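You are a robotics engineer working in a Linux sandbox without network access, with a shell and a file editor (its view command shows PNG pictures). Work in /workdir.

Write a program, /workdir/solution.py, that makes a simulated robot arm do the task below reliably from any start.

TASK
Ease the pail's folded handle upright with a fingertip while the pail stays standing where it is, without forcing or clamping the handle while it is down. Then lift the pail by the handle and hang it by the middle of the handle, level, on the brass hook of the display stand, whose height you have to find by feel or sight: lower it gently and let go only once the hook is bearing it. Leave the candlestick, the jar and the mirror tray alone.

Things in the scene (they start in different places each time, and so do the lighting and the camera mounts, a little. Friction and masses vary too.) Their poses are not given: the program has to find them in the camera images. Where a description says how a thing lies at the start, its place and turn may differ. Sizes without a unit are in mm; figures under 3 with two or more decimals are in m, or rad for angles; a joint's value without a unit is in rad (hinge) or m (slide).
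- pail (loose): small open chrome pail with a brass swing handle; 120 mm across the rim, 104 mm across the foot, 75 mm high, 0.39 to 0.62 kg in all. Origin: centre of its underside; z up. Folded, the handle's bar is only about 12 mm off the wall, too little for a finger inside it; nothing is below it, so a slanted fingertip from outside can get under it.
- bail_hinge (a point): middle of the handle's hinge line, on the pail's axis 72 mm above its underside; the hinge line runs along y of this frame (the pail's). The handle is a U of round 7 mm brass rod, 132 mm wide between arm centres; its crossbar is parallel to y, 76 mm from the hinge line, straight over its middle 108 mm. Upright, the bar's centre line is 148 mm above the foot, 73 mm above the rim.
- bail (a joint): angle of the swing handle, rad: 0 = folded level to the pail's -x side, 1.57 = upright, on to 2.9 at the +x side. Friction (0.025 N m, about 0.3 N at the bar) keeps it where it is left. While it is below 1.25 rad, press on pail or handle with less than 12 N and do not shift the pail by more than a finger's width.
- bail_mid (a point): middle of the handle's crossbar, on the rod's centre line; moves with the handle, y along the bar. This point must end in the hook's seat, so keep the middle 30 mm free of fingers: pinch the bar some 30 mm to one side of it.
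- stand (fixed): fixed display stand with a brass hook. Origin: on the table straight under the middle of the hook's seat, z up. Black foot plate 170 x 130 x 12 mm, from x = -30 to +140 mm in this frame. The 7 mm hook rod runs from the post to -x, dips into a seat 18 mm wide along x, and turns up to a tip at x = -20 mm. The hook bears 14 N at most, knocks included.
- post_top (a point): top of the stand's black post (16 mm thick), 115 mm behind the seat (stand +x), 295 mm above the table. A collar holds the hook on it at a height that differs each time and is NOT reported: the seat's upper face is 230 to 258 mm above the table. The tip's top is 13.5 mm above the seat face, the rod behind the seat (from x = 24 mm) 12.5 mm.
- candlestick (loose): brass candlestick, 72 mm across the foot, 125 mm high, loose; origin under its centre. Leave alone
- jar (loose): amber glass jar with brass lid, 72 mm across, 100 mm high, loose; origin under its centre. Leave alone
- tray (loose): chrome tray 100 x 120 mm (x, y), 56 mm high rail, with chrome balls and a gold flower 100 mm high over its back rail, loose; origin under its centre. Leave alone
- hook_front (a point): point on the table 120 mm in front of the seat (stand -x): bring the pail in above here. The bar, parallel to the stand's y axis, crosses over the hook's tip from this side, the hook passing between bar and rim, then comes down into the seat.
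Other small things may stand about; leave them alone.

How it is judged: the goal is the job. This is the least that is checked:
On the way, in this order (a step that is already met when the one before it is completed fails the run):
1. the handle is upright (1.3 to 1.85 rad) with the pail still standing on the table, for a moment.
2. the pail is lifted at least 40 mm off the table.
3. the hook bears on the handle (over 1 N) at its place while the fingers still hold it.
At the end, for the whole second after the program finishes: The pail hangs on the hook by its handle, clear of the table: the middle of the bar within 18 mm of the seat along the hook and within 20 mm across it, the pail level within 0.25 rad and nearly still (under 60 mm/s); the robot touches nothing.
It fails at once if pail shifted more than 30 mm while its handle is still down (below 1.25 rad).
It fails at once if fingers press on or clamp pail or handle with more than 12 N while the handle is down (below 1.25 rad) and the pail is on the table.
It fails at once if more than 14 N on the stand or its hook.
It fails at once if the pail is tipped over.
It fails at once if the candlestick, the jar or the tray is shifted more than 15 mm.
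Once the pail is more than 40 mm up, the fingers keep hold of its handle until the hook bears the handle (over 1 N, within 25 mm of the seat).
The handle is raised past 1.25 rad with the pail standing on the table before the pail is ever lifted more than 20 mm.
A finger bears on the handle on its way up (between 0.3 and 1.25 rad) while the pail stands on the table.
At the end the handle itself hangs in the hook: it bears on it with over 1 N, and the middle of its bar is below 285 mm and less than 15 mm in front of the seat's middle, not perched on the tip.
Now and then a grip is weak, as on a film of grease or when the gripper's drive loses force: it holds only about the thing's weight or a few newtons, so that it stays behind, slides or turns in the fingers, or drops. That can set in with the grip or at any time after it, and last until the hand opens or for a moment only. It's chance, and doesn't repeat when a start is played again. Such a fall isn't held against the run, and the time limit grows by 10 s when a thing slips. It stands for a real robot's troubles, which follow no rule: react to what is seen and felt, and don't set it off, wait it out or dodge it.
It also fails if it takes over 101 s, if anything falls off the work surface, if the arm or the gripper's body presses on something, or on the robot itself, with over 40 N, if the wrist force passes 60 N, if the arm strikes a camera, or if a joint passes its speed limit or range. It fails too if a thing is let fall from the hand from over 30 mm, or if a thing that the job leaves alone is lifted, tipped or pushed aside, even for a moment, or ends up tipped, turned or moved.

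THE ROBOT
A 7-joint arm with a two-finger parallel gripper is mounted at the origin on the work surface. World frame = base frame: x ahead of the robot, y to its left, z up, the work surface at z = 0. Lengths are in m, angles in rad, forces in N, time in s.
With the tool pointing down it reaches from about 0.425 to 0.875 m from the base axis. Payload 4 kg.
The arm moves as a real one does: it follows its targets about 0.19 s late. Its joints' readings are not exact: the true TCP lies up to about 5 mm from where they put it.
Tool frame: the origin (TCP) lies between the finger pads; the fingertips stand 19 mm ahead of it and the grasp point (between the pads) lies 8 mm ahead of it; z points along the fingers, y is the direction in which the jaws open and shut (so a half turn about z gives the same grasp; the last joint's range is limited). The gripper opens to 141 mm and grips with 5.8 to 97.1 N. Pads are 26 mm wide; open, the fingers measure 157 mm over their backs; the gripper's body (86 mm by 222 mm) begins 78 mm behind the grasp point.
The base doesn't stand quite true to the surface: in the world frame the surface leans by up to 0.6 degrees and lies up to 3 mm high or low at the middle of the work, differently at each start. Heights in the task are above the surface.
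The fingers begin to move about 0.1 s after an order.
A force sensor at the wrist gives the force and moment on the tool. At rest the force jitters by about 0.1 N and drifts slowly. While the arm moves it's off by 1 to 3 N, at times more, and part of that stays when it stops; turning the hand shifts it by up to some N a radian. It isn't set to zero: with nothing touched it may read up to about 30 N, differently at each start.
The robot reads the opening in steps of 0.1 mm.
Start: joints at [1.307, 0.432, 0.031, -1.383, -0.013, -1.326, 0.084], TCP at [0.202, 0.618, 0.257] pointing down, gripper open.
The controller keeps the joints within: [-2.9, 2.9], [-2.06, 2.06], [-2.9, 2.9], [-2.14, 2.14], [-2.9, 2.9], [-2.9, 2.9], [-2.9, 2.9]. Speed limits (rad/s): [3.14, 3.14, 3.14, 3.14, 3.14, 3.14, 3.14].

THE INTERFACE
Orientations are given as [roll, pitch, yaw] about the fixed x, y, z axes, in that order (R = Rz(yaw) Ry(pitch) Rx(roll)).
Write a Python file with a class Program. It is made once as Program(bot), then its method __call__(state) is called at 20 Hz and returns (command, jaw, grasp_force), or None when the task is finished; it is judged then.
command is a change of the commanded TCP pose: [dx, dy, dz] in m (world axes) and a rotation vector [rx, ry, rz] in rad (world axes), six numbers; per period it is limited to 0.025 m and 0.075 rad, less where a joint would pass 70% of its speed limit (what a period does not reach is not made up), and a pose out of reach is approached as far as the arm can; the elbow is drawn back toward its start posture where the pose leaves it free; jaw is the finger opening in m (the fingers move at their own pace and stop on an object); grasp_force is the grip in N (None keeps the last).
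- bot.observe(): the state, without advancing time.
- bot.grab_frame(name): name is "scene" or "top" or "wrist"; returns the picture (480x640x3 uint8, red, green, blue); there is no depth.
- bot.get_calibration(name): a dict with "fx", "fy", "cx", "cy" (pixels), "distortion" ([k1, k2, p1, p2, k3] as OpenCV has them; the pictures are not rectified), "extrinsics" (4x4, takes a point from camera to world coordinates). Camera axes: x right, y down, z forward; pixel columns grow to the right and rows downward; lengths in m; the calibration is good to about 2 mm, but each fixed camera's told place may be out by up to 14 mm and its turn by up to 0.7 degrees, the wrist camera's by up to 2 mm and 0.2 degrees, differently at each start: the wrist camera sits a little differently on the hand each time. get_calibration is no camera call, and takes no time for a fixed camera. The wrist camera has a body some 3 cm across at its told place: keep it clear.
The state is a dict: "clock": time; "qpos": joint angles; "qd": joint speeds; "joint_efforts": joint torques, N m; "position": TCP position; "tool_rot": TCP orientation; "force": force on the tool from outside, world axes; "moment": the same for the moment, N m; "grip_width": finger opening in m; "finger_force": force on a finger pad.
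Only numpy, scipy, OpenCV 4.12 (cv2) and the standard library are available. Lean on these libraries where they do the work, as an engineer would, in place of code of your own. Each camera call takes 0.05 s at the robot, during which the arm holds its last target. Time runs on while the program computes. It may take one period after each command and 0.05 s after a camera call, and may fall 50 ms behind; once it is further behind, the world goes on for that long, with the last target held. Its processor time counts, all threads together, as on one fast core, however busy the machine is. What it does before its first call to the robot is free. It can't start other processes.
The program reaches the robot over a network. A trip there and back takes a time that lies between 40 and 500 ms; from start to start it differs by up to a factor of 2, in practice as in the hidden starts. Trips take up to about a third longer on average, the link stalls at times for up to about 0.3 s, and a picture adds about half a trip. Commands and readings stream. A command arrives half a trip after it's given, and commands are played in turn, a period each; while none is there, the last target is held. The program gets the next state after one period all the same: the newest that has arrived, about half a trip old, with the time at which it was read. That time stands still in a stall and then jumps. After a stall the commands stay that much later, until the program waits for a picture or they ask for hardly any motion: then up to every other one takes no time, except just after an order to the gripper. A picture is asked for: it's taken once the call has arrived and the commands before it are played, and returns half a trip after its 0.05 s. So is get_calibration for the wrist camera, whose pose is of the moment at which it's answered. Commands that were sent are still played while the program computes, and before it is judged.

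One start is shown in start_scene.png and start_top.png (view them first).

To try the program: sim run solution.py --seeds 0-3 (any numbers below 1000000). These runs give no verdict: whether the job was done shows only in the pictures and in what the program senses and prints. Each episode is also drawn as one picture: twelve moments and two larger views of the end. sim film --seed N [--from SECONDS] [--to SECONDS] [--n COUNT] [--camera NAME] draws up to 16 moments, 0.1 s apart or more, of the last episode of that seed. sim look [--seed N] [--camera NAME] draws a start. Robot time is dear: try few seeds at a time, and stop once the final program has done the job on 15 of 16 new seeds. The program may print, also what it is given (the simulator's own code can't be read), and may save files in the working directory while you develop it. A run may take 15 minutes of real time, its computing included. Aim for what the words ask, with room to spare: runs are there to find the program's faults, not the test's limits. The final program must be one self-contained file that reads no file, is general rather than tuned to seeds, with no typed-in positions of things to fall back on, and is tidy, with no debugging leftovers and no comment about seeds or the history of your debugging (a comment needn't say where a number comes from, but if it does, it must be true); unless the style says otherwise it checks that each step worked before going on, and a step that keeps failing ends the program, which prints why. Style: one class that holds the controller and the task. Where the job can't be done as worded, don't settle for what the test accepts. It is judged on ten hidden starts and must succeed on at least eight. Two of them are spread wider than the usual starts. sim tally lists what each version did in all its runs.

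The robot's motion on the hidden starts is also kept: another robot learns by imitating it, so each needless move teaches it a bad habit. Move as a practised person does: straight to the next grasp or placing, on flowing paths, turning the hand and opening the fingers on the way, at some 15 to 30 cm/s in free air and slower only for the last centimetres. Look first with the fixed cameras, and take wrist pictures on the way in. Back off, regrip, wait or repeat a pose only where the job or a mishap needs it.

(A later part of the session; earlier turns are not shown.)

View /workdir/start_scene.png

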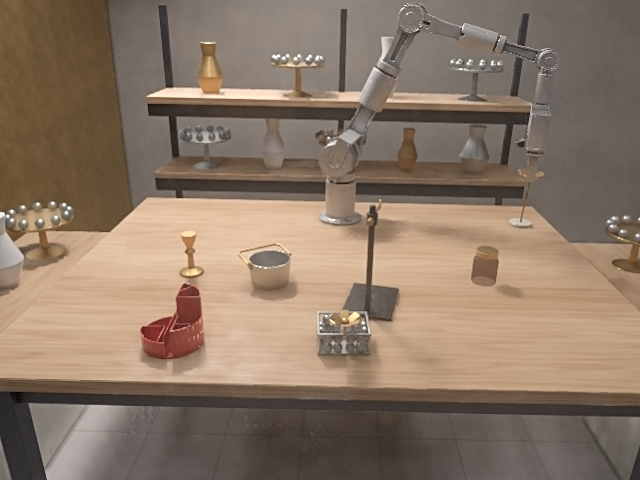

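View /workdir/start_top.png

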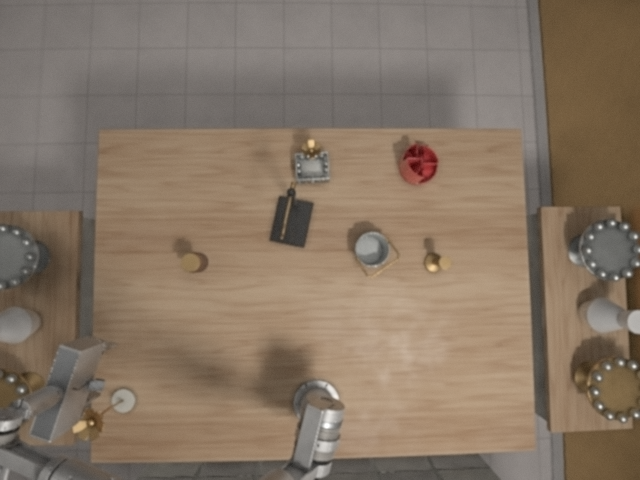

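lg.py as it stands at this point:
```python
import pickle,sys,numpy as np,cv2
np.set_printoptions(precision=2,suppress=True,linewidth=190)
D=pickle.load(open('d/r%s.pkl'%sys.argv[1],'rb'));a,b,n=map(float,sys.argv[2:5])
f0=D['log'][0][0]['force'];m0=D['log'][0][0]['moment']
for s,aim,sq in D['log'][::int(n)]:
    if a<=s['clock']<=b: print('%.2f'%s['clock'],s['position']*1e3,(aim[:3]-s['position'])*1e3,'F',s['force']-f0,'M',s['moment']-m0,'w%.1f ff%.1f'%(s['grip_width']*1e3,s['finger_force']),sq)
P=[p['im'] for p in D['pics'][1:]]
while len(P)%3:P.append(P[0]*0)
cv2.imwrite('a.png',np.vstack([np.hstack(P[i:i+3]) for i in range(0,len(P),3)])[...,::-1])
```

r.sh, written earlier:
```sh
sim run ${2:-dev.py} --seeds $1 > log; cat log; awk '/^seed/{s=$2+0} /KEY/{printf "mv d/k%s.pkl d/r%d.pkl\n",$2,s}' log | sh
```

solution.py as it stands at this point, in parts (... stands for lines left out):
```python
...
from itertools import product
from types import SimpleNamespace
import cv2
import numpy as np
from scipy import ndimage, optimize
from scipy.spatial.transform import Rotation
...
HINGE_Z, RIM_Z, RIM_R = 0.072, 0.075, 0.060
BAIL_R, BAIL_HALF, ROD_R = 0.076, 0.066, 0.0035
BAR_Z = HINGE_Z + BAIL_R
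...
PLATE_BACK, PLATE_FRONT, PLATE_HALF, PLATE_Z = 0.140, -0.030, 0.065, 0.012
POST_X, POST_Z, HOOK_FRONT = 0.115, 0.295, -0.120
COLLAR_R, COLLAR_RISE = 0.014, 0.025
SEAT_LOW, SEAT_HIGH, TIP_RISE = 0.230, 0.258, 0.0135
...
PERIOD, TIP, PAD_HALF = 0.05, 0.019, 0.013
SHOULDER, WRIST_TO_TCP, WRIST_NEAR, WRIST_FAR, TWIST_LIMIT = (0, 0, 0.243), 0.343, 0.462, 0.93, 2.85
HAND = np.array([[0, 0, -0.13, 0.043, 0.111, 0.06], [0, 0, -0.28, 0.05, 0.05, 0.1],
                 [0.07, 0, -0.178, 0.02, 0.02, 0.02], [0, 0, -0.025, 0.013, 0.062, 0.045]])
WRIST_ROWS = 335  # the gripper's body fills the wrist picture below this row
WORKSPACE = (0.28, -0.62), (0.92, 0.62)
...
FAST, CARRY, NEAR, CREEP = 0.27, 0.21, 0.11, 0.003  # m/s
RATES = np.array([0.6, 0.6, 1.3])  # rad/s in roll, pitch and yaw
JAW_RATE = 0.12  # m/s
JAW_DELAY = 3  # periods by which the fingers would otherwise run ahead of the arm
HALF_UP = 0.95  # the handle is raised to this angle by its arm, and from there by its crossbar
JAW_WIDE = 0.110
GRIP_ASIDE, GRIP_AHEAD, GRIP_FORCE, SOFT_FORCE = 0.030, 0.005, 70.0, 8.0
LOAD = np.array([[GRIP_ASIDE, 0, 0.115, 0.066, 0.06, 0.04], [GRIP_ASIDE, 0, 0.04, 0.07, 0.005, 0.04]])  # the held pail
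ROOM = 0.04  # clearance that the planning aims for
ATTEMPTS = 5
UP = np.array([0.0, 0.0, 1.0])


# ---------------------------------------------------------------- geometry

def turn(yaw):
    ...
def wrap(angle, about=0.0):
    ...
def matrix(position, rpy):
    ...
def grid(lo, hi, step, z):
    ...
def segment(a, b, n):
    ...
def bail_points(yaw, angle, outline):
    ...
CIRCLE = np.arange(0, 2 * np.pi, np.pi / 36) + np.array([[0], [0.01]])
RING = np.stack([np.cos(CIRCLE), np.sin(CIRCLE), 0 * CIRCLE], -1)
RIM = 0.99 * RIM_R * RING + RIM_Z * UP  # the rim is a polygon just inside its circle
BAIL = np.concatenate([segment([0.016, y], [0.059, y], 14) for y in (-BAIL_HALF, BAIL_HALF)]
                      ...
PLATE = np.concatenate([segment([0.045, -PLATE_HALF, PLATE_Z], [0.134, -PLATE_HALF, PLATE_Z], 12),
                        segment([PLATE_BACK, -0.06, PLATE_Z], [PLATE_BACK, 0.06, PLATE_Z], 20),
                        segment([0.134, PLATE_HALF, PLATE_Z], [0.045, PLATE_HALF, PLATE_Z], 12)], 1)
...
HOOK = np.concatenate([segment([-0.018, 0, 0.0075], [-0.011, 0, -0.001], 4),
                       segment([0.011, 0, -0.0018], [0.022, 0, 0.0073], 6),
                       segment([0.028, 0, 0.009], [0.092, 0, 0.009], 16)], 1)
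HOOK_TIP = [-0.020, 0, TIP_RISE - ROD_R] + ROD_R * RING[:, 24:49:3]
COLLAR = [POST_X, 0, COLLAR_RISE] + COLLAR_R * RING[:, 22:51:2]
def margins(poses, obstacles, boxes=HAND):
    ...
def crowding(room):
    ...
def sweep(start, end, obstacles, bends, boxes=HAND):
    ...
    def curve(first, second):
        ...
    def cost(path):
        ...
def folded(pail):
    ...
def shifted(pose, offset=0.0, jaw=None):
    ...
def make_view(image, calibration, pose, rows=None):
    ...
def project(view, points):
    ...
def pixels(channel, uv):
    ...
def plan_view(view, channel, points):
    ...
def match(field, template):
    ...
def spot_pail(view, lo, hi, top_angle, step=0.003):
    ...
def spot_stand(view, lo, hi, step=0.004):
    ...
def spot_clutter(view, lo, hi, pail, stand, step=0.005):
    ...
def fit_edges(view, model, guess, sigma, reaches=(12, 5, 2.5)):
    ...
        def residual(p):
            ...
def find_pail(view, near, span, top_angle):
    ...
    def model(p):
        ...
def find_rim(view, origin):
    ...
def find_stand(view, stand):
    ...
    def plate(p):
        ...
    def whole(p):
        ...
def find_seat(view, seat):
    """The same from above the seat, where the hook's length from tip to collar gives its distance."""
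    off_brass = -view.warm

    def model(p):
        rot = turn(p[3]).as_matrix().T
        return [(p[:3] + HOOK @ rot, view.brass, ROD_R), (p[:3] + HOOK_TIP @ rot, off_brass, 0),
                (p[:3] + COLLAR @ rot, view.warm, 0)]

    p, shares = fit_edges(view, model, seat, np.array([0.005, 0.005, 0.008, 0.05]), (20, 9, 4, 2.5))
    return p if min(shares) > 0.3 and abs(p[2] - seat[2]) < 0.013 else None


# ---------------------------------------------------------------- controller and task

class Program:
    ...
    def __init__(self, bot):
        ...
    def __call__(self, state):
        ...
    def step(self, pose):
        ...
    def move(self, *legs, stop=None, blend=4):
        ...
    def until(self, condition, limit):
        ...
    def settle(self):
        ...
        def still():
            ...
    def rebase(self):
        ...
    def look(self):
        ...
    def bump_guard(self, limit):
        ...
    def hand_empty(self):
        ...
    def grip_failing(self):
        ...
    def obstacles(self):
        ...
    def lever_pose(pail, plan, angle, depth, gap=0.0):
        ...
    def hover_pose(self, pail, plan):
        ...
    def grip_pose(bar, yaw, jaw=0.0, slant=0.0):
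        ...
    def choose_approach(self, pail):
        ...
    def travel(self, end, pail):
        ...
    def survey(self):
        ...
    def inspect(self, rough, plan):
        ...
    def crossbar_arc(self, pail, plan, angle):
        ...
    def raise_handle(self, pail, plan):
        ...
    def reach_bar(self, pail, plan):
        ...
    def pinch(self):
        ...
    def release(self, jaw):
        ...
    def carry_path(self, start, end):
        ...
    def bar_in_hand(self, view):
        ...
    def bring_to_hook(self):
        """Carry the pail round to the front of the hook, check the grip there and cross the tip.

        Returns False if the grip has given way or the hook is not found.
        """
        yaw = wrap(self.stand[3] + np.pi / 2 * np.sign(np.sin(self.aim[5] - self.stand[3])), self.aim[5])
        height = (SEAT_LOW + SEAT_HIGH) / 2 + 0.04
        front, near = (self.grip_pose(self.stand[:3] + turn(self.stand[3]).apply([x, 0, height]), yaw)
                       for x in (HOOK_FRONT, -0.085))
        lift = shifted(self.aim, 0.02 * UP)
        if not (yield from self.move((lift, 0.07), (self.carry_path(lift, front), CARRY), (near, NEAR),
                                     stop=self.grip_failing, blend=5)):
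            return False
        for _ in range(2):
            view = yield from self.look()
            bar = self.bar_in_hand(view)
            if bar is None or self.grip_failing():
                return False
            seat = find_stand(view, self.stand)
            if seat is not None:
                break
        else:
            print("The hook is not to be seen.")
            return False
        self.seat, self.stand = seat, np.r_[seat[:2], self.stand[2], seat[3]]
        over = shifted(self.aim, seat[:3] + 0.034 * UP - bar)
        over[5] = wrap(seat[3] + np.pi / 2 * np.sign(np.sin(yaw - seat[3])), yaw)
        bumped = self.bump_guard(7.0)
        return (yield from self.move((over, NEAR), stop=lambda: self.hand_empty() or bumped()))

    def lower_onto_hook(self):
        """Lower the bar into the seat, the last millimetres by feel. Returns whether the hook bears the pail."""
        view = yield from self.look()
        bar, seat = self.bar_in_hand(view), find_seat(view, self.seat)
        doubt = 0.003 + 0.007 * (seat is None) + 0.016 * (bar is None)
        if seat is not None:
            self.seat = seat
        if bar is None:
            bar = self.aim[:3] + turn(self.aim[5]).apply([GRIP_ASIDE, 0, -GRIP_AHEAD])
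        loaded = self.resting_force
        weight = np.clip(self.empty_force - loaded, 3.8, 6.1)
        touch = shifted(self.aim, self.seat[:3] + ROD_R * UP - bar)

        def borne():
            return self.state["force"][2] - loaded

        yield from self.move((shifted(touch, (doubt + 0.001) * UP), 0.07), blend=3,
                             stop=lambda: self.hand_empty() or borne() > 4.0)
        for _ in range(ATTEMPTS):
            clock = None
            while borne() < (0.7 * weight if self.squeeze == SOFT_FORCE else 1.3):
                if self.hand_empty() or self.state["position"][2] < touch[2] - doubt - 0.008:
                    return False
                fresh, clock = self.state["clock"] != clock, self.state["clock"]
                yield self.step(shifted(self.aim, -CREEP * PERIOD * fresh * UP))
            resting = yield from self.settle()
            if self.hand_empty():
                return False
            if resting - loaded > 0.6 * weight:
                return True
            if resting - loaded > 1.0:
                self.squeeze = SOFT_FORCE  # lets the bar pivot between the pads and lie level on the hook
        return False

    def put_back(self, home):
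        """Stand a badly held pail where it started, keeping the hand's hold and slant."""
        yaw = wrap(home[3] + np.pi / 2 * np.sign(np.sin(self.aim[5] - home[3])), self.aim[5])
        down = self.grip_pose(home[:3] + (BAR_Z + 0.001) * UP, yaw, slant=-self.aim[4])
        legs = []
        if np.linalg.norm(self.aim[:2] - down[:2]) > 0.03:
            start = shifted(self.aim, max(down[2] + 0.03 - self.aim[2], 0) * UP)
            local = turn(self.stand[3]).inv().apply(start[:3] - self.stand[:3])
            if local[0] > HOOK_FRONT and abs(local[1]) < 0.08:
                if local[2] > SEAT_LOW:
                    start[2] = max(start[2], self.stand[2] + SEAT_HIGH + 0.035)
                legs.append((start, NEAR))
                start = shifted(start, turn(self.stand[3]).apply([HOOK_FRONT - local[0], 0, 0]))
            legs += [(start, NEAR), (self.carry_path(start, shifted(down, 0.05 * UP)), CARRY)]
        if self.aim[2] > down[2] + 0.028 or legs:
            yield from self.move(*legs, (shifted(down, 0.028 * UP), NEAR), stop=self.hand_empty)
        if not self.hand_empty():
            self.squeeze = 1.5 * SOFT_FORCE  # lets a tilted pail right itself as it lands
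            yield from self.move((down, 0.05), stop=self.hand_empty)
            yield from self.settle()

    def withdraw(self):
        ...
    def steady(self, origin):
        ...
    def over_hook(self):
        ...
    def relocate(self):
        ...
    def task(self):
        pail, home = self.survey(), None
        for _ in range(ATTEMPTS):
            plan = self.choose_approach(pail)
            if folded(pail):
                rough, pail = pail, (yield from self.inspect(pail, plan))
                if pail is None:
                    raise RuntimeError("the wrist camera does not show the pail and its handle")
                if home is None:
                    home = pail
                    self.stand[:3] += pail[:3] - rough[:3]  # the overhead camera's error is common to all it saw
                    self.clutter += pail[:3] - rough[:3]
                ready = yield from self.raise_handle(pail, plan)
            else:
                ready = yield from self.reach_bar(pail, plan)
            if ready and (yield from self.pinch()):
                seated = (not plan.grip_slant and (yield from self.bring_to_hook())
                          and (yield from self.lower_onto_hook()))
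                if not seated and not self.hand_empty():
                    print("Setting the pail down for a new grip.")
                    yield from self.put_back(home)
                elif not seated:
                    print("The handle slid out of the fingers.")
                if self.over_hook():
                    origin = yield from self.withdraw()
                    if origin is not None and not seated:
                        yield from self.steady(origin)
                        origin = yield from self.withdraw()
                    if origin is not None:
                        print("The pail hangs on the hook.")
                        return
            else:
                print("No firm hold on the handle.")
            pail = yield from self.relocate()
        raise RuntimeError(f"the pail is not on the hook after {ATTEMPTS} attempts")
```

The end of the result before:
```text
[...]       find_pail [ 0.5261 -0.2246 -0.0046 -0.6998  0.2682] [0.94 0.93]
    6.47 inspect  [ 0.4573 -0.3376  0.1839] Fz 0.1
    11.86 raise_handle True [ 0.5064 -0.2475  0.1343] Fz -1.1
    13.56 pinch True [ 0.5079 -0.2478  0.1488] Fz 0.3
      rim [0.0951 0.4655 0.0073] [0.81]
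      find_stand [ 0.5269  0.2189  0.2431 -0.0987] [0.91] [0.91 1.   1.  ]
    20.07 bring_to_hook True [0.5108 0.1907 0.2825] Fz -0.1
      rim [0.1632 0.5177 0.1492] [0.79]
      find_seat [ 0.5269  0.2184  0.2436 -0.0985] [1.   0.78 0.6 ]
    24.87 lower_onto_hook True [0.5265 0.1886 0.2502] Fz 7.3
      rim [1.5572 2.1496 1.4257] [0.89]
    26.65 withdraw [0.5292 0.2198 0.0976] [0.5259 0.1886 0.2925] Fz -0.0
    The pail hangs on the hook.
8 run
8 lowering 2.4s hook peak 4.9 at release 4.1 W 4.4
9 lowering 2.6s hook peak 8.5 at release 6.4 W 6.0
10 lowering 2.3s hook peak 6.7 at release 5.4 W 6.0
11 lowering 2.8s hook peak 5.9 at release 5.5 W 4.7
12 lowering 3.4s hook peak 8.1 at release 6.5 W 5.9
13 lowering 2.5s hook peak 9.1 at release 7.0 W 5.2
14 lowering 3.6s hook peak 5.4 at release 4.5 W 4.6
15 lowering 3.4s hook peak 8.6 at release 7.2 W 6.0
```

```bash
cd /workdir; python3 - <<'E'
s=open('solution.py').read()
def rep(a,b):
    global s
    assert s.count(a)==1,a
    s=s.replace(a,b)
def between(a,b,new):
    global s
    i=s.index(a);j=s.index(b,i) if b else len(s)
    s=s[:i]+new+s[j:]
rep("seat[:3] + 0.034 * UP","seat[:3] + CROSSING * UP")
rep("(SEAT_LOW + SEAT_HIGH) / 2 + 0.04","(SEAT_LOW + SEAT_HIGH) / 2 + CROSSING")
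rep("ROOM = 0.04","CROSSING = 0.040  # bar above seat with the hook's tip halfway between bar and rim\nROOM = 0.04")
rep("seat[2]) < 0.013","seat[2]) < 0.018")
rep("(20, 9, 4, 2.5)","(24, 10, 4, 2.5)")
rep("0.007 * (seat is None)","0.010 * (seat is None)")
between("        for _ in range(ATTEMPTS):\n            clock","    def put_back",'''        for needed in (1.2, 0.6 * weight, 0.7 * weight, 0.8 * weight):
            clock = None
            while borne() < needed:
                if self.hand_empty() or self.state["position"][2] < touch[2] - doubt - 0.008:
                    return False
                fresh, clock = self.state["clock"] != clock, self.state["clock"]  # no creeping while the link stalls
                yield self.step(shifted(self.aim, -CREEP * PERIOD * fresh * UP))
            self.squeeze = SOFT_FORCE  # the bar can now pivot between the pads: it lies level and presses less
            if (yield from self.settle()) - loaded > 0.6 * weight:
                return not self.hand_empty()
        return False

''')
open('solution.py','w').write(s)
import pickle,numpy as np
for k in(15,14,9):
  L=pickle.load(open('d/r%d.pkl'%k,'rb'))['log'];qd=np.abs([l[0]['qd'] for l in L]);i=qd.max(1).argmax();print(k,L[i][0]['clock'],L[i][0]['qd'].round(2),L[i][0]['qpos'].round(2),np.abs([l[0]['qpos'] for l in L]).max(0).round(2))
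E
cat > mk.sh <<'E'
# usage: mk.sh kind trigger
cp dev.py inj.py; cat >> inj.py <<F
P0=Program
class Program(P0):
    t0=None; done=False
    def __call__(s,st):
        st=dict(st); t=st['clock']; z=st['position'][2]; p=st['position']
        held=s.squeeze>60 and .004<st['grip_width']<.009
        loc=turn(s.stand[3]).inv().apply(p-s.stand[:3]) if hasattr(s,'stand') else np.ones(3)
        if s.t0 is None and held and ($2): s.t0=t; print('INJECT $1',t,p,loc)
        on=s.t0 is not None and not s.done
        if on and '$1'=='grease' and st['finger_force']>1: st['finger_force']=s.squeeze
        r=P0.__call__(s,st)
        if r is None or not on: return r
        c,j,f=r
        if j>.01: s.done=True
        elif '$1'=='drop':
            if t-s.t0<.15: j=.011
        else: f=5.8
        return c,j,f
F
E
cat > i.sh <<'E'
sh mk.sh $1 "$2"; sh r.sh $3 inj.py | grep -vE "KEY|survey|bar_in|printed"| sed 's/np.float64//g' | cut -c1-170
E
sh i.sh drop "z>.22" 16; sh i.sh grease "z>.17" 17; sh i.sh drop "loc[0]>-.095 and abs(loc[1])<.04" 18
```

```text
15 3.9583 [-1.97  1.02  0.51  0.25  0.95 -0.4  -1.67] [ 0.86  0.04 -1.12 -1.87  0.41 -1.23 -1.53] [1.31 0.58 1.12 1.99 0.73 1.45 2.27]
14 2.0667 [-0.64  0.01 -0.09 -0.05  0.45  0.   -1.38] [ 0.87  0.2  -0.06 -1.73  0.24 -1.07 -1.01] [1.3  0.64 0.35 1.88 0.47 1.41 2.21]
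9 2.3167 [-0.62  0.07 -0.03 -0.    0.39 -0.   -1.02] [ 0.77  0.24 -0.09 -1.69  0.26 -1.04 -0.94] [1.31 0.64 0.25 1.83 0.52 1.41 2.28]
seed 16: ran (30.14 s, 0.35 s of it while the program computed)
  peaks (forces smoothed over 0.04 s; joint_speed as a share of its limit): {'wrist_N': 6.13, 'joint_speed': 0.42}
      choose_approach namespace(side=-1, slant=0.52, roll=0, yaw=(1.679203673205092), grip_slant=(0.0), room=(0.0749743587107376), cost=(-0.12575355235881386))
      find_pail [ 0.4885  0.2269 -0.0003  0.1187  0.113 ] [0.93 1.  ]
    4.61 inspect  [0.4955 0.075  0.1959] Fz -0.2
    10.25 raise_handle True [0.4917 0.1969 0.1425] Fz 0.5
    11.55 pinch True [0.4922 0.1969 0.1526] Fz 1.6
    INJECT drop 13.4083 [0.4603 0.0217 0.2206] [-0.0561  0.2202  0.2209]
    13.80 bring_to_hook False [ 0.4411 -0.0564  0.2384] Fz -0.4
    Setting the pail down for a new grip.
    14.11 put_back None [ 0.4363 -0.1188  0.2582] Fz 1.8
      find_pail [ 0.4091 -0.0877  0.0049  0.597   1.4288] [0.88 0.75]
    15.68 relocate [ 0.4091 -0.0877  0.0049  0.597   1.4288] [ 0.4397 -0.125   0.2589] Fz -0.1
      choose_approach namespace(side=-1, slant=0.52, roll=0, yaw=(2.1678088813209415), grip_slant=(0.0), room=(0.06301278623979303), cost=(-0.12615873208346826))
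    17.57 reach_bar True [ 0.4261 -0.112   0.1541] Fz 0.4
    18.68 pinch True [ 0.4263 -0.1114  0.1577] Fz -0.2
      rim [-1.5304 -0.504   1.548 ] [0.68]
      find_stand [ 0.5655 -0.1754  0.2454  0.1992] [0.91] [0.82 0.79 1.  ]
    22.82 bring_to_hook True [ 0.5586 -0.2073  0.2913] Fz 0.5
      rim [-1.6005 -0.8443  2.0238] [0.71]
      find_seat [ 0.5622 -0.1772  0.251   0.2032] [1.   0.78 0.67]
    27.08 lower_onto_hook True [ 0.5686 -0.2047  0.2586] Fz 5.0
      rim [0.9463 0.6505 1.7846] [0.9]
    28.77 withdraw [ 0.5626 -0.1761  0.1047] [ 0.5687 -0.2046  0.2999] Fz -0.1
    The pail hangs on the hook.
seed 16 drawn, picture: /workdir/pics/film_52_16.png
1 run
seed 17: ran (41.62 s, 0.31 s of it while the program computed)
  peaks (forces smoothed over 0.04 s; joint_speed as a share of its limit): {'wrist_N': 12.15, 'joint_speed': 0.27}
      choose_approach namespace(side=1, slant=0.52, roll=0, yaw=(-1.5623889803847009), grip_slant=(0.0), room=(0.09012413799527023), cost=(-0.1018554939000139))
      find_pail [ 0.5347 -0.2753 -0.0004 -0.0052  0.1546] [0.94 1.  ]
    5.59 inspect  [ 0.5228 -0.1119  0.1764] Fz 0.1
    11.15 raise_handle True [ 0.5361 -0.2421  0.1435] Fz -1.5
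    12.45 pinch True [ 0.5358 -0.2456  0.153 ] Fz -1.2
    INJECT grease 13.4417 [ 0.5298 -0.2371  0.173 ] [-0.0185 -0.5508  0.1734]
      rim [-18.4823  -0.5672   3.0365] [0.53]
    17.68 bring_to_hook False [0.4347 0.3394 0.2888] Fz 0.0
    Setting the pail down for a new grip.
    22.91 put_back None [ 0.5347 -0.245   0.1539] Fz 5.6
      find_pail [ 0.5318 -0.2728 -0.0004 -3.148   1.5338] [0.94 0.62]
    25.15 relocate [ 0.5318 -0.2728 -0.0004 -3.148   1.5338] [ 0.5346 -0.2452  0.2497] Fz -0.1
      choose_approach namespace(side=-1, slant=0.52, roll=0, yaw=(-1.577248409579622), grip_slant=(0.0), room=(0.1341542967177672), cost=(-0.12998050365390768))
    26.94 reach_bar True [ 0.5319 -0.2427  0.151 ] Fz 0.2
    27.80 pinch True [ 0.5322 -0.2428  0.1513] Fz -4.1
      rim [-1.1703 -0.3103 -0.8599] [0.67]
      find_stand [0.5251 0.3124 0.2436 0.0668] [0.95] [0.93 0.57 1.  ]
    34.42 bring_to_hook True [0.5107 0.3417 0.2879] Fz 0.5
      rim [-1.2269  0.0051 -0.0017] [0.64]
      find_seat [0.523  0.3109 0.249  0.0594] [1.   0.56 0.53]
    38.48 lower_onto_hook True [0.5209 0.34   0.2565] Fz 4.3
      rim [0.2185 0.4353 0.3709] [0.76]
    40.25 withdraw [0.5226 0.3107 0.1041] [0.5206 0.3402 0.2978] Fz -0.2
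    The pail hangs on the hook.
seed 17 drawn, picture: /workdir/pics/film_53_17.png
1 run
seed 18: ran (40.33 s, 0.34 s of it while the program computed)
  peaks (forces smoothed over 0.04 s; joint_speed as a share of its limit): {'wrist_N': 4.75, 'joint_speed': 0.35}
      choose_approach namespace(side=-1, slant=0.4, roll=0, yaw=(1.2792036732050933), grip_slant=(0.0), room=(0.04421332138071945), cost=(-0.09973518791320583))
      find_pail [ 0.5257  0.1319  0.0016 -0.3234  0.1888] [0.94 0.98]
    4.88 inspect  [0.4923 0.013  0.2045] Fz 0.1
    10.28 raise_handle True [0.516  0.1033 0.151 ] Fz -0.8
    11.03 pinch True [0.5175 0.1037 0.1553] Fz -0.3
    INJECT drop 13.8333 [ 0.4425 -0.1945  0.2911] [-0.0937 -0.026   0.2895]
      rim None [0.14]
    14.59 bring_to_hook False [ 0.4531 -0.1985  0.2913] Fz 0.4
    The handle slid out of the fingers.
      find_pail [ 0.4335 -0.1772  0.0026 -2.7821  1.3709] [0.85 0.61]
    15.88 relocate [ 0.4335 -0.1772  0.0026 -2.7821  1.3709] [ 0.4511 -0.1979  0.2909] Fz 0.0
      choose_approach namespace(side=1, slant=0.52, roll=0, yaw=(1.9303370884005284), grip_slant=(0.55), room=(0.019900484850059123), cost=(0.19996921759746966))
    18.38 reach_bar True [ 0.4481 -0.2142  0.1496] Fz 0.4
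    19.24 pinch True [ 0.4471 -0.2139  0.1549] Fz 0.2
    Setting the pail down for a new grip.
    23.70 put_back None [0.5133 0.0937 0.1556] Fz 1.2
      find_pail [ 0.5255  0.1292  0.0028 -0.3252  1.5688] [0.6  0.64]
    25.54 relocate [ 0.5255  0.1292  0.0028 -0.3252  1.5688] [0.5126 0.0955 0.2493] Fz -0.1
      choose_approach namespace(side=-1, slant=0.52, roll=0, yaw=(1.2455833940552816), grip_slant=(0.0), room=(0.1593620547983674), cost=(-0.12997898910617803))
    27.70 reach_bar True [0.5162 0.0992 0.1545] Fz -0.6
    28.50 pinch True [0.516  0.1002 0.1556] Fz -1.2
      rim [2.6788 0.1888 0.6491] [0.78]
      find_stand [ 0.5296 -0.1678  0.2494  0.0412] [0.91] [0.91 0.29 0.78]
    33.03 bring_to_hook True [ 0.5148 -0.1992  0.2945] Fz 0.3
      rim [ 2.6794 -0.1096  0.8474] [0.79]
      find_seat [ 0.5271 -0.1662  0.2563  0.0445] [0.96 1.   0.33]
    37.38 lower_onto_hook True [ 0.5283 -0.1975  0.2624] Fz 4.3
      rim [0.171  0.4966 2.5974] [0.93]
    38.98 withdraw [ 0.5275 -0.166   0.1092] [ 0.5284 -0.1975  0.3056] Fz -0.2
    The pail hangs on the hook.
seed 18 drawn, picture: /workdir/pics/film_54_18.png
1 run
```

View /workdir/pics/film_54_18.png

```bash
cd /workdir; python3 lg.py 17 12.3 24 3 | cut -c1-150;  python3 lg.py 17 27.2 29 2 | cut -c1-150
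```

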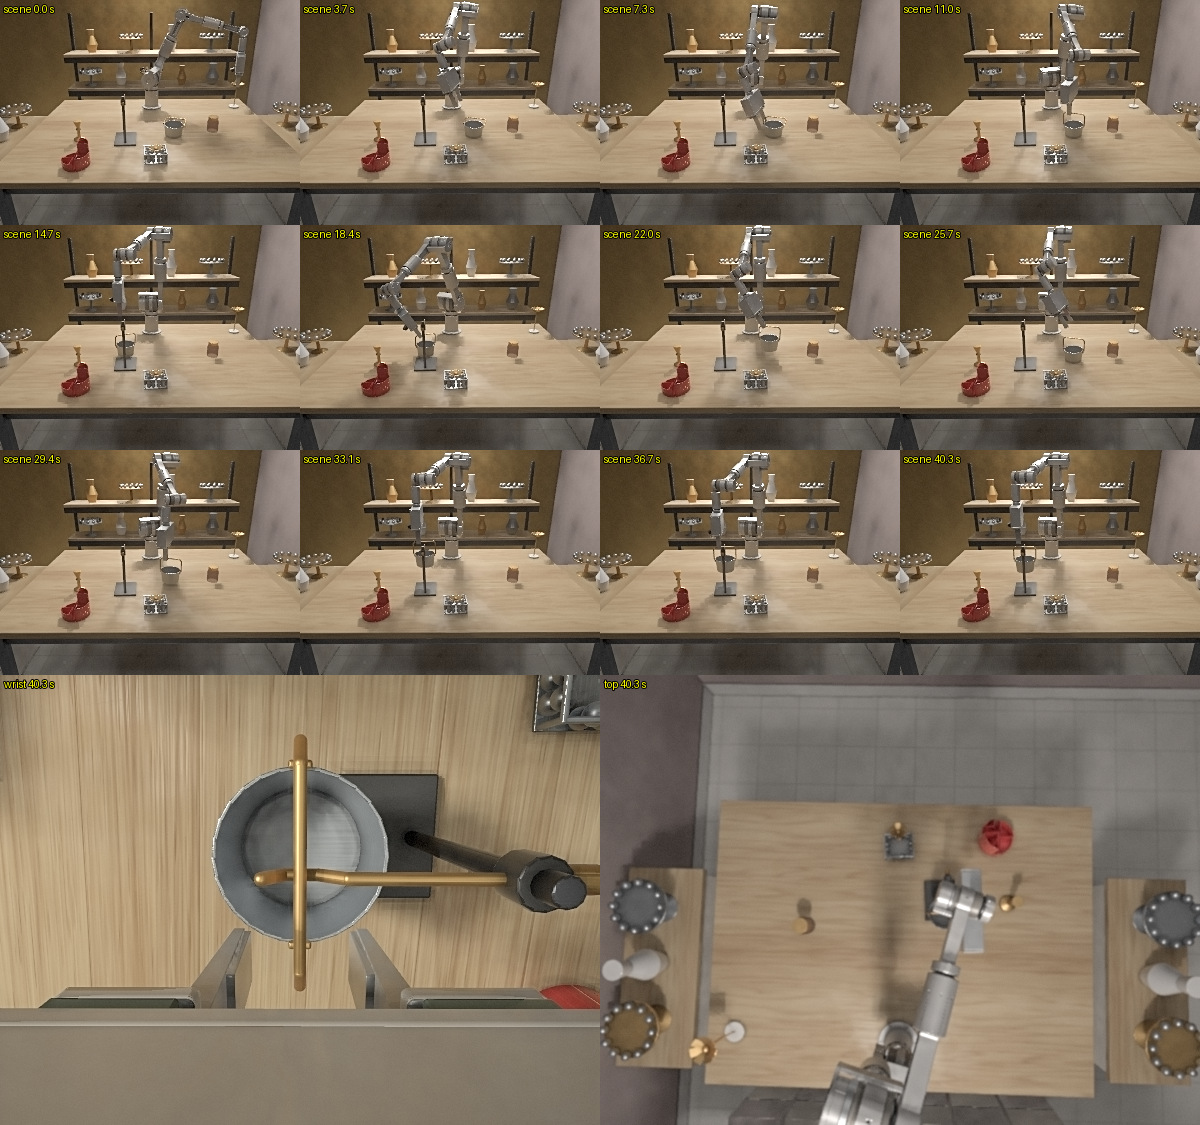

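```text
12.37 [ 535.91 -245.58  153.05] [-1.07  0.47 -0.99] F [ 1.79 -4.67 -0.75] M [ 0.01 -0.18 -0.28] w6.7 ff8.0 70.0
12.55 [ 535.82 -245.57  153.02] [-0.99  0.46 -0.26] F [ 1.6  -4.46  0.84] M [ 0.03 -0.17 -0.27] w5.7 ff70.0 70.0
12.69 [ 535.8  -245.57  153.  ] [-0.97  0.48  4.17] F [ 1.79 -4.39  2.08] M [ 0.06 -0.19 -0.26] w5.7 ff70.0 70.0
12.84 [ 535.78 -245.55  152.98] [-1.64  3.18 12.7 ] F [ 1.79 -4.35  3.09] M [ 0.07 -0.2  -0.26] w5.7 ff70.0 70.0
12.97 [ 535.78 -245.57  153.02] [-5.25 17.14 21.02] F [ 1.65 -4.67  0.36] M [ 0.01 -0.17 -0.27] w5.7 ff70.0 70.0
13.15 [ 532.78 -243.77  154.58] [-9.42 41.4  26.01] F [ 1.9  -4.56 -4.92] M [ 0.26 -0.18 -0.28] w5.7 ff70.0 70.0
13.30 [ 529.51 -241.82  161.84] [-15.01  68.99  24.7 ] F [ 1.43 -4.77 -4.27] M [ 0.15 -0.15 -0.29] w5.7 ff70.0 70.0
13.44 [ 529.8  -237.1   172.98] [-24.92  93.67  19.46] F [ 0.06 -6.45 -3.17] M [-0.32 -0.06 -0.29] w5.7 ff70.0 70.0
13.60 [ 526.3  -207.45  180.49] [-31.56  93.26  17.82] F [ 2.93 -5.24 -4.22] M [ 0.17 -0.24 -0.29] w5.7 ff70.0 70.0
13.73 [ 519.1  -178.01  185.63] [-34.85  92.94  18.54] F [ 2.09 -2.55 -3.52] M [ 0.18 -0.18 -0.27] w6.7 ff70.0 70.0
13.89 [ 508.94 -147.38  192.01] [-35.39  91.35  18.  ] F [ 0.75 -3.86 -6.03] M [ 0.17 -0.15 -0.27] w6.7 ff70.0 70.0
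14.03 [ 499.44 -119.38  197.64] [-36.61  92.39  18.22] F [ 0.79 -4.27 -5.41] M [ 0.24 -0.17 -0.28] w6.7 ff70.0 70.0
14.20 [487.65 -87.66 204.35] [-35.39  89.76  17.36] F [ 1.78 -4.63 -4.89] M [-0.02 -0.16 -0.28] w6.7 ff70.0 70.0
14.34 [477.38 -59.9  209.86] [-35.39  91.2   17.71] F [ 1.76 -4.48 -4.72] M [ 0.08 -0.16 -0.28] w6.7 ff70.0 70.0
14.50 [465.88 -29.52 216.11] [-33.67  90.17  17.36] F [ 2.87 -4.97 -5.33] M [ 0.08 -0.16 -0.28] w6.7 ff70.0 70.0
14.63 [456.25  -3.7  221.33] [-33.17  93.9   18.07] F [ 2.97 -4.53 -5.15] M [ 0.05 -0.15 -0.3 ] w6.7 ff70.0 70.0
14.79 [445.1   26.95 227.54] [-30.27  93.04  17.83] F [ 0.53 -4.91 -5.64] M [ 0.08 -0.16 -0.29] w6.7 ff70.0 70.0
14.93 [435.53  54.48 233.11] [-27.89  95.58  18.26] F [ 0.05 -4.47 -5.85] M [ 0.05 -0.14 -0.26] w6.7 ff70.0 70.0
15.09 [425.51  85.41 239.38] [-23.77  94.97  18.04] F [ 2.37 -5.66 -3.97] M [ 0.06 -0.13 -0.26] w6.7 ff70.0 70.0
15.24 [415.89 114.51 244.17] [-18.52  96.43  19.34] F [ 1.33 -3.47 -2.9 ] M [ 0.07 -0.17 -0.26] w6.7 ff70.0 70.0
15.39 [406.49 143.37 248.78] [-11.71  98.33  20.82] F [ 1.47 -5.46 -5.34] M [ 0.04 -0.15 -0.26] w6.7 ff70.0 70.0
15.52 [400.19 168.04 254.26] [ -6.02 104.51  21.44] F [ 1.34 -3.79 -5.69] M [ 0.07 -0.14 -0.28] w6.7 ff70.0 70.0
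15.70 [394.02 204.75 263.4 ] [ 1.86 98.18 18.29] F [ 0.96 -4.97 -5.01] M [ 0.07 -0.2  -0.27] w6.7 ff70.0 70.0
15.85 [390.9  235.14 269.66] [11.06 91.75 16.7 ] F [ 2.63 -3.52 -4.76] M [ 0.07 -0.13 -0.27] w6.7 ff70.0 70.0
15.99 [389.66 263.94 275.49] [24.53 73.52 12.83] F [ 2.29 -3.63 -5.54] M [ 0.08 -0.13 -0.27] w6.7 ff70.0 70.0
16.13 [390.66 292.5  281.26] [36.54 46.78  7.3 ] F [ 1.33 -4.22 -4.45] M [ 0.11 -0.14 -0.26] w6.7 ff70.0 70.0
16.30 [396.92 321.64 286.77] [36.55 17.95  1.79] F [ 0.59 -4.18 -5.76] M [ 0.28 -0.05 -0.26] w6.7 ff70.0 70.0
16.43 [405.93 335.23 289.04] [28.45  4.41 -0.48] F [ 1.63 -2.37 -3.93] M [ 0.21 -0.09 -0.23] w6.7 ff70.0 70.0
16.57 [419.79 339.04 289.22] [14.59  0.6  -0.67] F [ 1.2  -2.71 -5.17] M [ 0.14 -0.19 -0.25] w6.7 ff70.0 70.0
16.73 [431.42 337.62 288.85] [ 2.96  2.02 -0.29] F [ 2.23 -4.01 -4.77] M [ 0.17 -0.28 -0.27] w6.7 ff70.0 70.0
16.88 [436.69 334.1  288.84] [-2.32  5.54 -0.28] F [ 1.73 -4.59 -4.59] M [-0.07 -0.23 -0.27] w6.7 ff70.0 70.0
17.03 [434.77 336.27 288.85] [-0.39  3.37 -0.29] F [ 1.76 -4.55 -4.37] M [ 0.03 -0.21 -0.25] w6.7 ff70.0 70.0
17.20 [431.53 343.36 288.84] [ 2.85 -3.72 -0.28] F [ 1.83 -3.58 -4.95] M [ 0.14 -0.18 -0.25] w6.7 ff70.0 70.0
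17.73 [434.78 339.62 288.83] [-0.3  -0.25  0.32] F [ 1.44 -4.04 -4.83] M [ 0.04 -0.2  -0.25] w6.7 ff70.0 70.0
17.87 [434.69 340.12 288.85] [-5.   -0.99  2.21] F [ 1.94 -3.68 -4.77] M [ 0.12 -0.25 -0.28] w6.7 ff70.0 70.0
18.01 [434.3  340.43 288.97] [-17.76  -2.14   3.5 ] F [ 1.66 -4.19 -4.65] M [ 0.02 -0.16 -0.27] w6.7 ff70.0 70.0
18.17 [432.72 340.58 289.18] [-28.    -9.79   2.31] F [ 2.39 -4.48 -6.3 ] M [ 0.06 -0.24 -0.26] w6.7 ff70.0 70.0
18.32 [426.12 337.32 291.72] [-22.42 -29.77  -3.73] F [ 3.09 -4.8  -4.68] M [ 0.11 -0.33 -0.27] w6.7 ff70.0 70.0
18.48 [409.6  334.25 291.83] [ -1.62 -57.24  -8.48] F [ 1.89 -4.23 -4.74] M [ 0.1  -0.16 -0.26] w6.7 ff70.0 70.0
18.62 [402.58 321.88 289.93] [ 10.18 -75.65 -11.26] F [ 1.37 -3.64 -4.49] M [ 0.29 -0.04 -0.27] w6.7 ff70.0 70.0
18.77 [404.44 293.27 285.96] [ 13.44 -77.76 -11.97] F [ 0.34 -3.93 -3.47] M [ 0.02 -0.12 -0.25] w6.7 ff70.0 70.0
18.93 [409.29 260.82 281.29] [ 14.02 -75.98 -11.96] F [ 1.36 -4.91 -4.61] M [ 0.02 -0.23 -0.27] w6.7 ff70.0 70.0
19.05 [414.23 236.2  277.51] [ 14.84 -81.98 -12.85] F [ 0.68 -4.01 -6.18] M [ 0.12 -0.18 -0.28] w6.7 ff70.0 70.0
19.22 [419.1  202.01 272.4 ] [ 16.05 -78.34 -12.4 ] F [ 2.08 -4.48 -4.85] M [ 0.01 -0.14 -0.29] w6.7 ff70.0 70.0
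19.37 [423.82 173.31 268.35] [ 17.73 -80.13 -13.  ] F [ 1.12 -4.86 -4.75] M [-0.04 -0.17 -0.24] w6.7 ff70.0 70.0
19.52 [429.02 148.15 264.47] [ 19.25 -85.4  -13.76] F [ 1.85 -4.68 -5.07] M [ 0.04 -0.2  -0.27] w6.7 ff70.0 70.0
19.68 [435.15 122.48 260.78] [ 20.15 -90.07 -14.71] F [ 2.18 -2.31 -5.34] M [ 0.21 -0.09 -0.29] w6.7 ff70.0 70.0
19.82 [440.58  92.95 257.91] [ 22.06 -90.83 -16.46] F [ 1.52 -4.21 -4.46] M [-0.08 -0.21 -0.28] w6.7 ff70.0 70.0
19.98 [447.78  61.51 253.08] [ 22.5  -89.59 -16.24] F [ 1.09 -4.1  -5.87] M [ 0.05 -0.15 -0.25] w6.7 ff70.0 70.0
20.12 [452.74  30.82 246.68] [ 25.5  -89.04 -14.45] F [ 2.77 -4.24 -6.17] M [ 0.01 -0.19 -0.28] w6.7 ff70.0 70.0
20.24 [457.67   7.45 242.5 ] [ 28.82 -95.72 -14.87] F [ 2.53 -3.88 -3.41] M [ 0.01 -0.14 -0.25] w6.7 ff70.0 70.0
20.43 [466.62 -29.01 236.89] [ 28.43 -89.22 -13.85] F [ 2.12 -5.03 -4.24] M [ 0.04 -0.17 -0.27] w6.7 ff70.0 70.0
20.57 [475.27 -58.78 232.41] [ 28.63 -89.33 -13.94] F [ 1.63 -5.24 -4.65] M [ 0.04 -0.18 -0.28] w6.7 ff70.0 70.0
20.73 [483.75 -88.52 227.9 ] [ 29.3  -89.38 -14.  ] F [ 1.3  -5.05 -4.88] M [ 0.02 -0.18 -0.29] w6.7 ff70.0 70.0
20.86 [ 491.44 -114.88  223.91] [ 31.04 -92.69 -14.57] F [ 2.09 -4.53 -4.45] M [ 0.02 -0.16 -0.27] w6.7 ff70.0 70.0
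21.02 [ 501.05 -148.62  219.04] [ 29.83 -84.68 -15.83] F [ 2.22 -4.4  -3.61] M [ 0.05 -0.18 -0.29] w6.7 ff70.0 70.0
21.16 [ 509.01 -176.16  215.24] [ 25.55 -68.26 -23.23] F [ 1.85 -6.35 -4.73] M [-0.02 -0.16 -0.28] w6.7 ff70.0 70.0
21.32 [ 520.03 -208.68  210.02] [ 14.83 -36.65 -26.89] F [ 1.42 -5.56 -3.67] M [-0.02 -0.2  -0.28] w6.7 ff70.0 70.0
21.47 [ 525.5  -232.56  203.46] [  9.35 -12.77 -21.9 ] F [ 1.76 -4.15 -3.09] M [-0.01 -0.25 -0.29] w6.7 ff70.0 70.0
21.62 [ 530.16 -244.19  192.05] [  4.7   -1.14 -11.3 ] F [ 1.7  -5.08 -5.42] M [-0.15 -0.12 -0.28] w6.7 ff12.0 12.0
21.77 [ 534.65 -244.74  185.95] [ 0.21 -0.59 -9.66] F [ 0.9  -4.36 -4.87] M [ 0.11 -0.16 -0.28] w6.7 ff12.0 12.0
21.89 [ 537.06 -243.59  183.96] [ -2.21  -1.74 -14.9 ] F [ 1.87 -4.11 -4.67] M [-0.01 -0.27 -0.28] w6.7 ff12.0 12.0
22.07 [ 536.67 -241.68  180.79] [ -1.82  -3.65 -19.2 ] F [ 1.68 -3.69 -4.04] M [ 0.18 -0.16 -0.29] w6.7 ff12.0 12.0
22.23 [ 534.34 -243.9   175.48] [  0.52  -1.43 -19.8 ] F [ 1.46 -4.83 -4.81] M [ 0.   -0.11 -0.29] w6.7 ff12.0 12.0
22.38 [ 534.69 -244.18  169.15] [  0.16  -1.15 -15.5 ] F [ 0.11 -0.74  7.71] M [ 0.79 -0.04 -0.3 ] w6.7 ff12.0 12.0
22.50 [ 537.22 -244.02  165.85] [ -2.36  -1.31 -12.29] F [ 1.74 -0.74 12.06] M [ 1.   -0.15 -0.28] w6.7 ff12.0 12.0
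22.67 [ 535.65 -244.65  158.  ] [-0.79 -0.68 -4.44] F [ 1.62 -3.2  -1.12] M [ 0.14 -0.17 -0.3 ] w6.7 ff12.0 12.0
22.82 [ 534.63 -245.13  154.59] [ 0.22 -0.2  -1.03] F [ 1.79 -2.95  0.62] M [ 0.24 -0.18 -0.29] w6.7 ff12.0 12.0
22.97 [ 534.65 -245.04  153.52] [0.1  0.04 0.41] F [ 1.73 -3.2   0.84] M [ 0.29 -0.2  -0.26] w6.7 ff5.8 8.0
23.10 [ 534.49 -245.08  152.74] [0.26 0.08 1.19] F [ 1.52 -2.85  0.83] M [ 0.28 -0.2  -0.29] w6.7 ff5.8 8.0
23.27 [ 534.4  -245.39  151.9 ] [0.34 0.38 2.02] F [ 1.76 -4.37  0.16] M [ 0.05 -0.18 -0.28] w9.0 ff0.0 8.0
23.43 [ 534.1  -245.91  151.93] [0.65 0.9  2.2 ] F [ 1.88 -4.34  0.3 ] M [ 0.05 -0.16 -0.29] w27.8 ff0.0 8.0
23.57 [ 534.39 -245.58  152.75] [0.36 0.58 8.81] F [ 1.38 -4.48  0.15] M [ 0.02 -0.17 -0.28] w47.8 ff0.0 8.0
23.73 [ 534.53 -245.36  153.31] [ 0.21  0.35 32.32] F [ 1.88 -4.56 -0.13] M [ 0.05 -0.14 -0.28] w70.3 ff0.0 8.0
23.86 [ 534.89 -245.39  154.3 ] [-0.14  0.39 62.46] F [ 1.51 -4.79 -0.06] M [ 0.04 -0.18 -0.28] w89.2 ff0.0 8.0
27.24 [ 532.1  -242.29  150.81] [ 0.09 -0.09  0.01] F [ 1.66 -4.63  0.25] M [ 0.05 -0.16 -0.29] w19.4 ff0.0 8.0
27.35 [ 531.83 -242.35  150.8 ] [ 0.36 -0.03  0.01] F [ 1.57 -4.46  0.35] M [ 0.04 -0.14 -0.29] w18.8 ff0.0 8.0
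27.45 [ 531.7  -242.45  150.8 ] [0.48 0.07 0.02] F [ 1.75 -4.51  0.33] M [ 0.06 -0.17 -0.3 ] w18.8 ff0.0 8.0
27.55 [ 531.72 -242.52  150.78] [0.47 0.14 0.04] F [ 1.74 -4.12  0.61] M [ 0.07 -0.2  -0.29] w11.1 ff0.2 8.0
27.64 [ 532.32 -242.61  150.88] [-0.14  0.22 -0.06] F [ 1.78 -4.35 -2.27] M [ 0.05 -0.19 -0.28] w6.7 ff8.0 70.0
27.75 [ 532.32 -242.81  151.1 ] [-0.14  0.43 -0.28] F [ 1.58 -4.8  -3.62] M [-0.01 -0.17 -0.3 ] w6.7 ff8.0 70.0
27.83 [ 532.18 -242.64  151.37] [ 0.    0.26 -0.32] F [ 1.63 -4.25 -3.97] M [ 0.13 -0.16 -0.29] w5.7 ff70.0 70.0
27.94 [ 531.82 -242.31  151.7 ] [ 0.37 -0.07  0.74] F [ 2.31 -4.39 -4.61] M [ 0.22 -0.19 -0.3 ] w5.7 ff70.0 70.0
28.05 [ 531.08 -242.21  152.04] [ 1.1  -0.14  3.89] F [ 1.6  -4.65 -4.73] M [ 0.16 -0.16 -0.29] w5.7 ff70.0 70.0
28.12 [ 530.81 -242.19  152.21] [1.12 0.83 9.18] F [ 1.14 -3.92 -4.3 ] M [ 0.21 -0.1  -0.3 ] w5.7 ff70.0 70.0
28.22 [ 530.93 -242.28  152.58] [-0.19  5.69 14.89] F [ 1.69 -4.16 -5.08] M [ 0.18 -0.18 -0.28] w5.7 ff70.0 70.0
28.35 [ 530.66 -242.22  154.05] [-2.74 16.53 18.81] F [ 1.32 -4.16 -4.84] M [ 0.17 -0.2  -0.3 ] w5.7 ff70.0 70.0
28.44 [ 529.69 -241.66  156.84] [-6.2  32.51 20.56] F [ 1.31 -3.93 -5.66] M [ 0.16 -0.17 -0.29] w5.7 ff70.0 70.0
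28.54 [ 528.81 -240.75  162.44] [-10.79  50.93  19.07] F [ 1.7  -4.94 -5.52] M [ 0.13 -0.18 -0.28] w5.7 ff70.0 70.0
28.64 [ 527.95 -238.69  169.41] [-15.89  68.6   16.12] F [ 1.19 -4.85 -6.  ] M [ 0.17 -0.19 -0.29] w5.7 ff70.0 70.0
28.75 [ 527.96 -228.15  176.78] [-22.18  77.7   12.74] F [ 2.12 -8.62 -4.79] M [-0.34 -0.27 -0.29] w5.7 ff70.0 70.0
28.85 [ 524.39 -206.86  180.6 ] [-25.16  75.95  12.91] F [ 1.99 -4.51 -3.59] M [ 0.21 -0.22 -0.29] w5.7 ff70.0 70.0
28.93 [ 520.17 -187.95  183.67] [-27.71  76.52  13.81] F [ 2.01 -4.75 -2.83] M [ 0.15 -0.16 -0.27] w5.7 ff70.0 70.0
```

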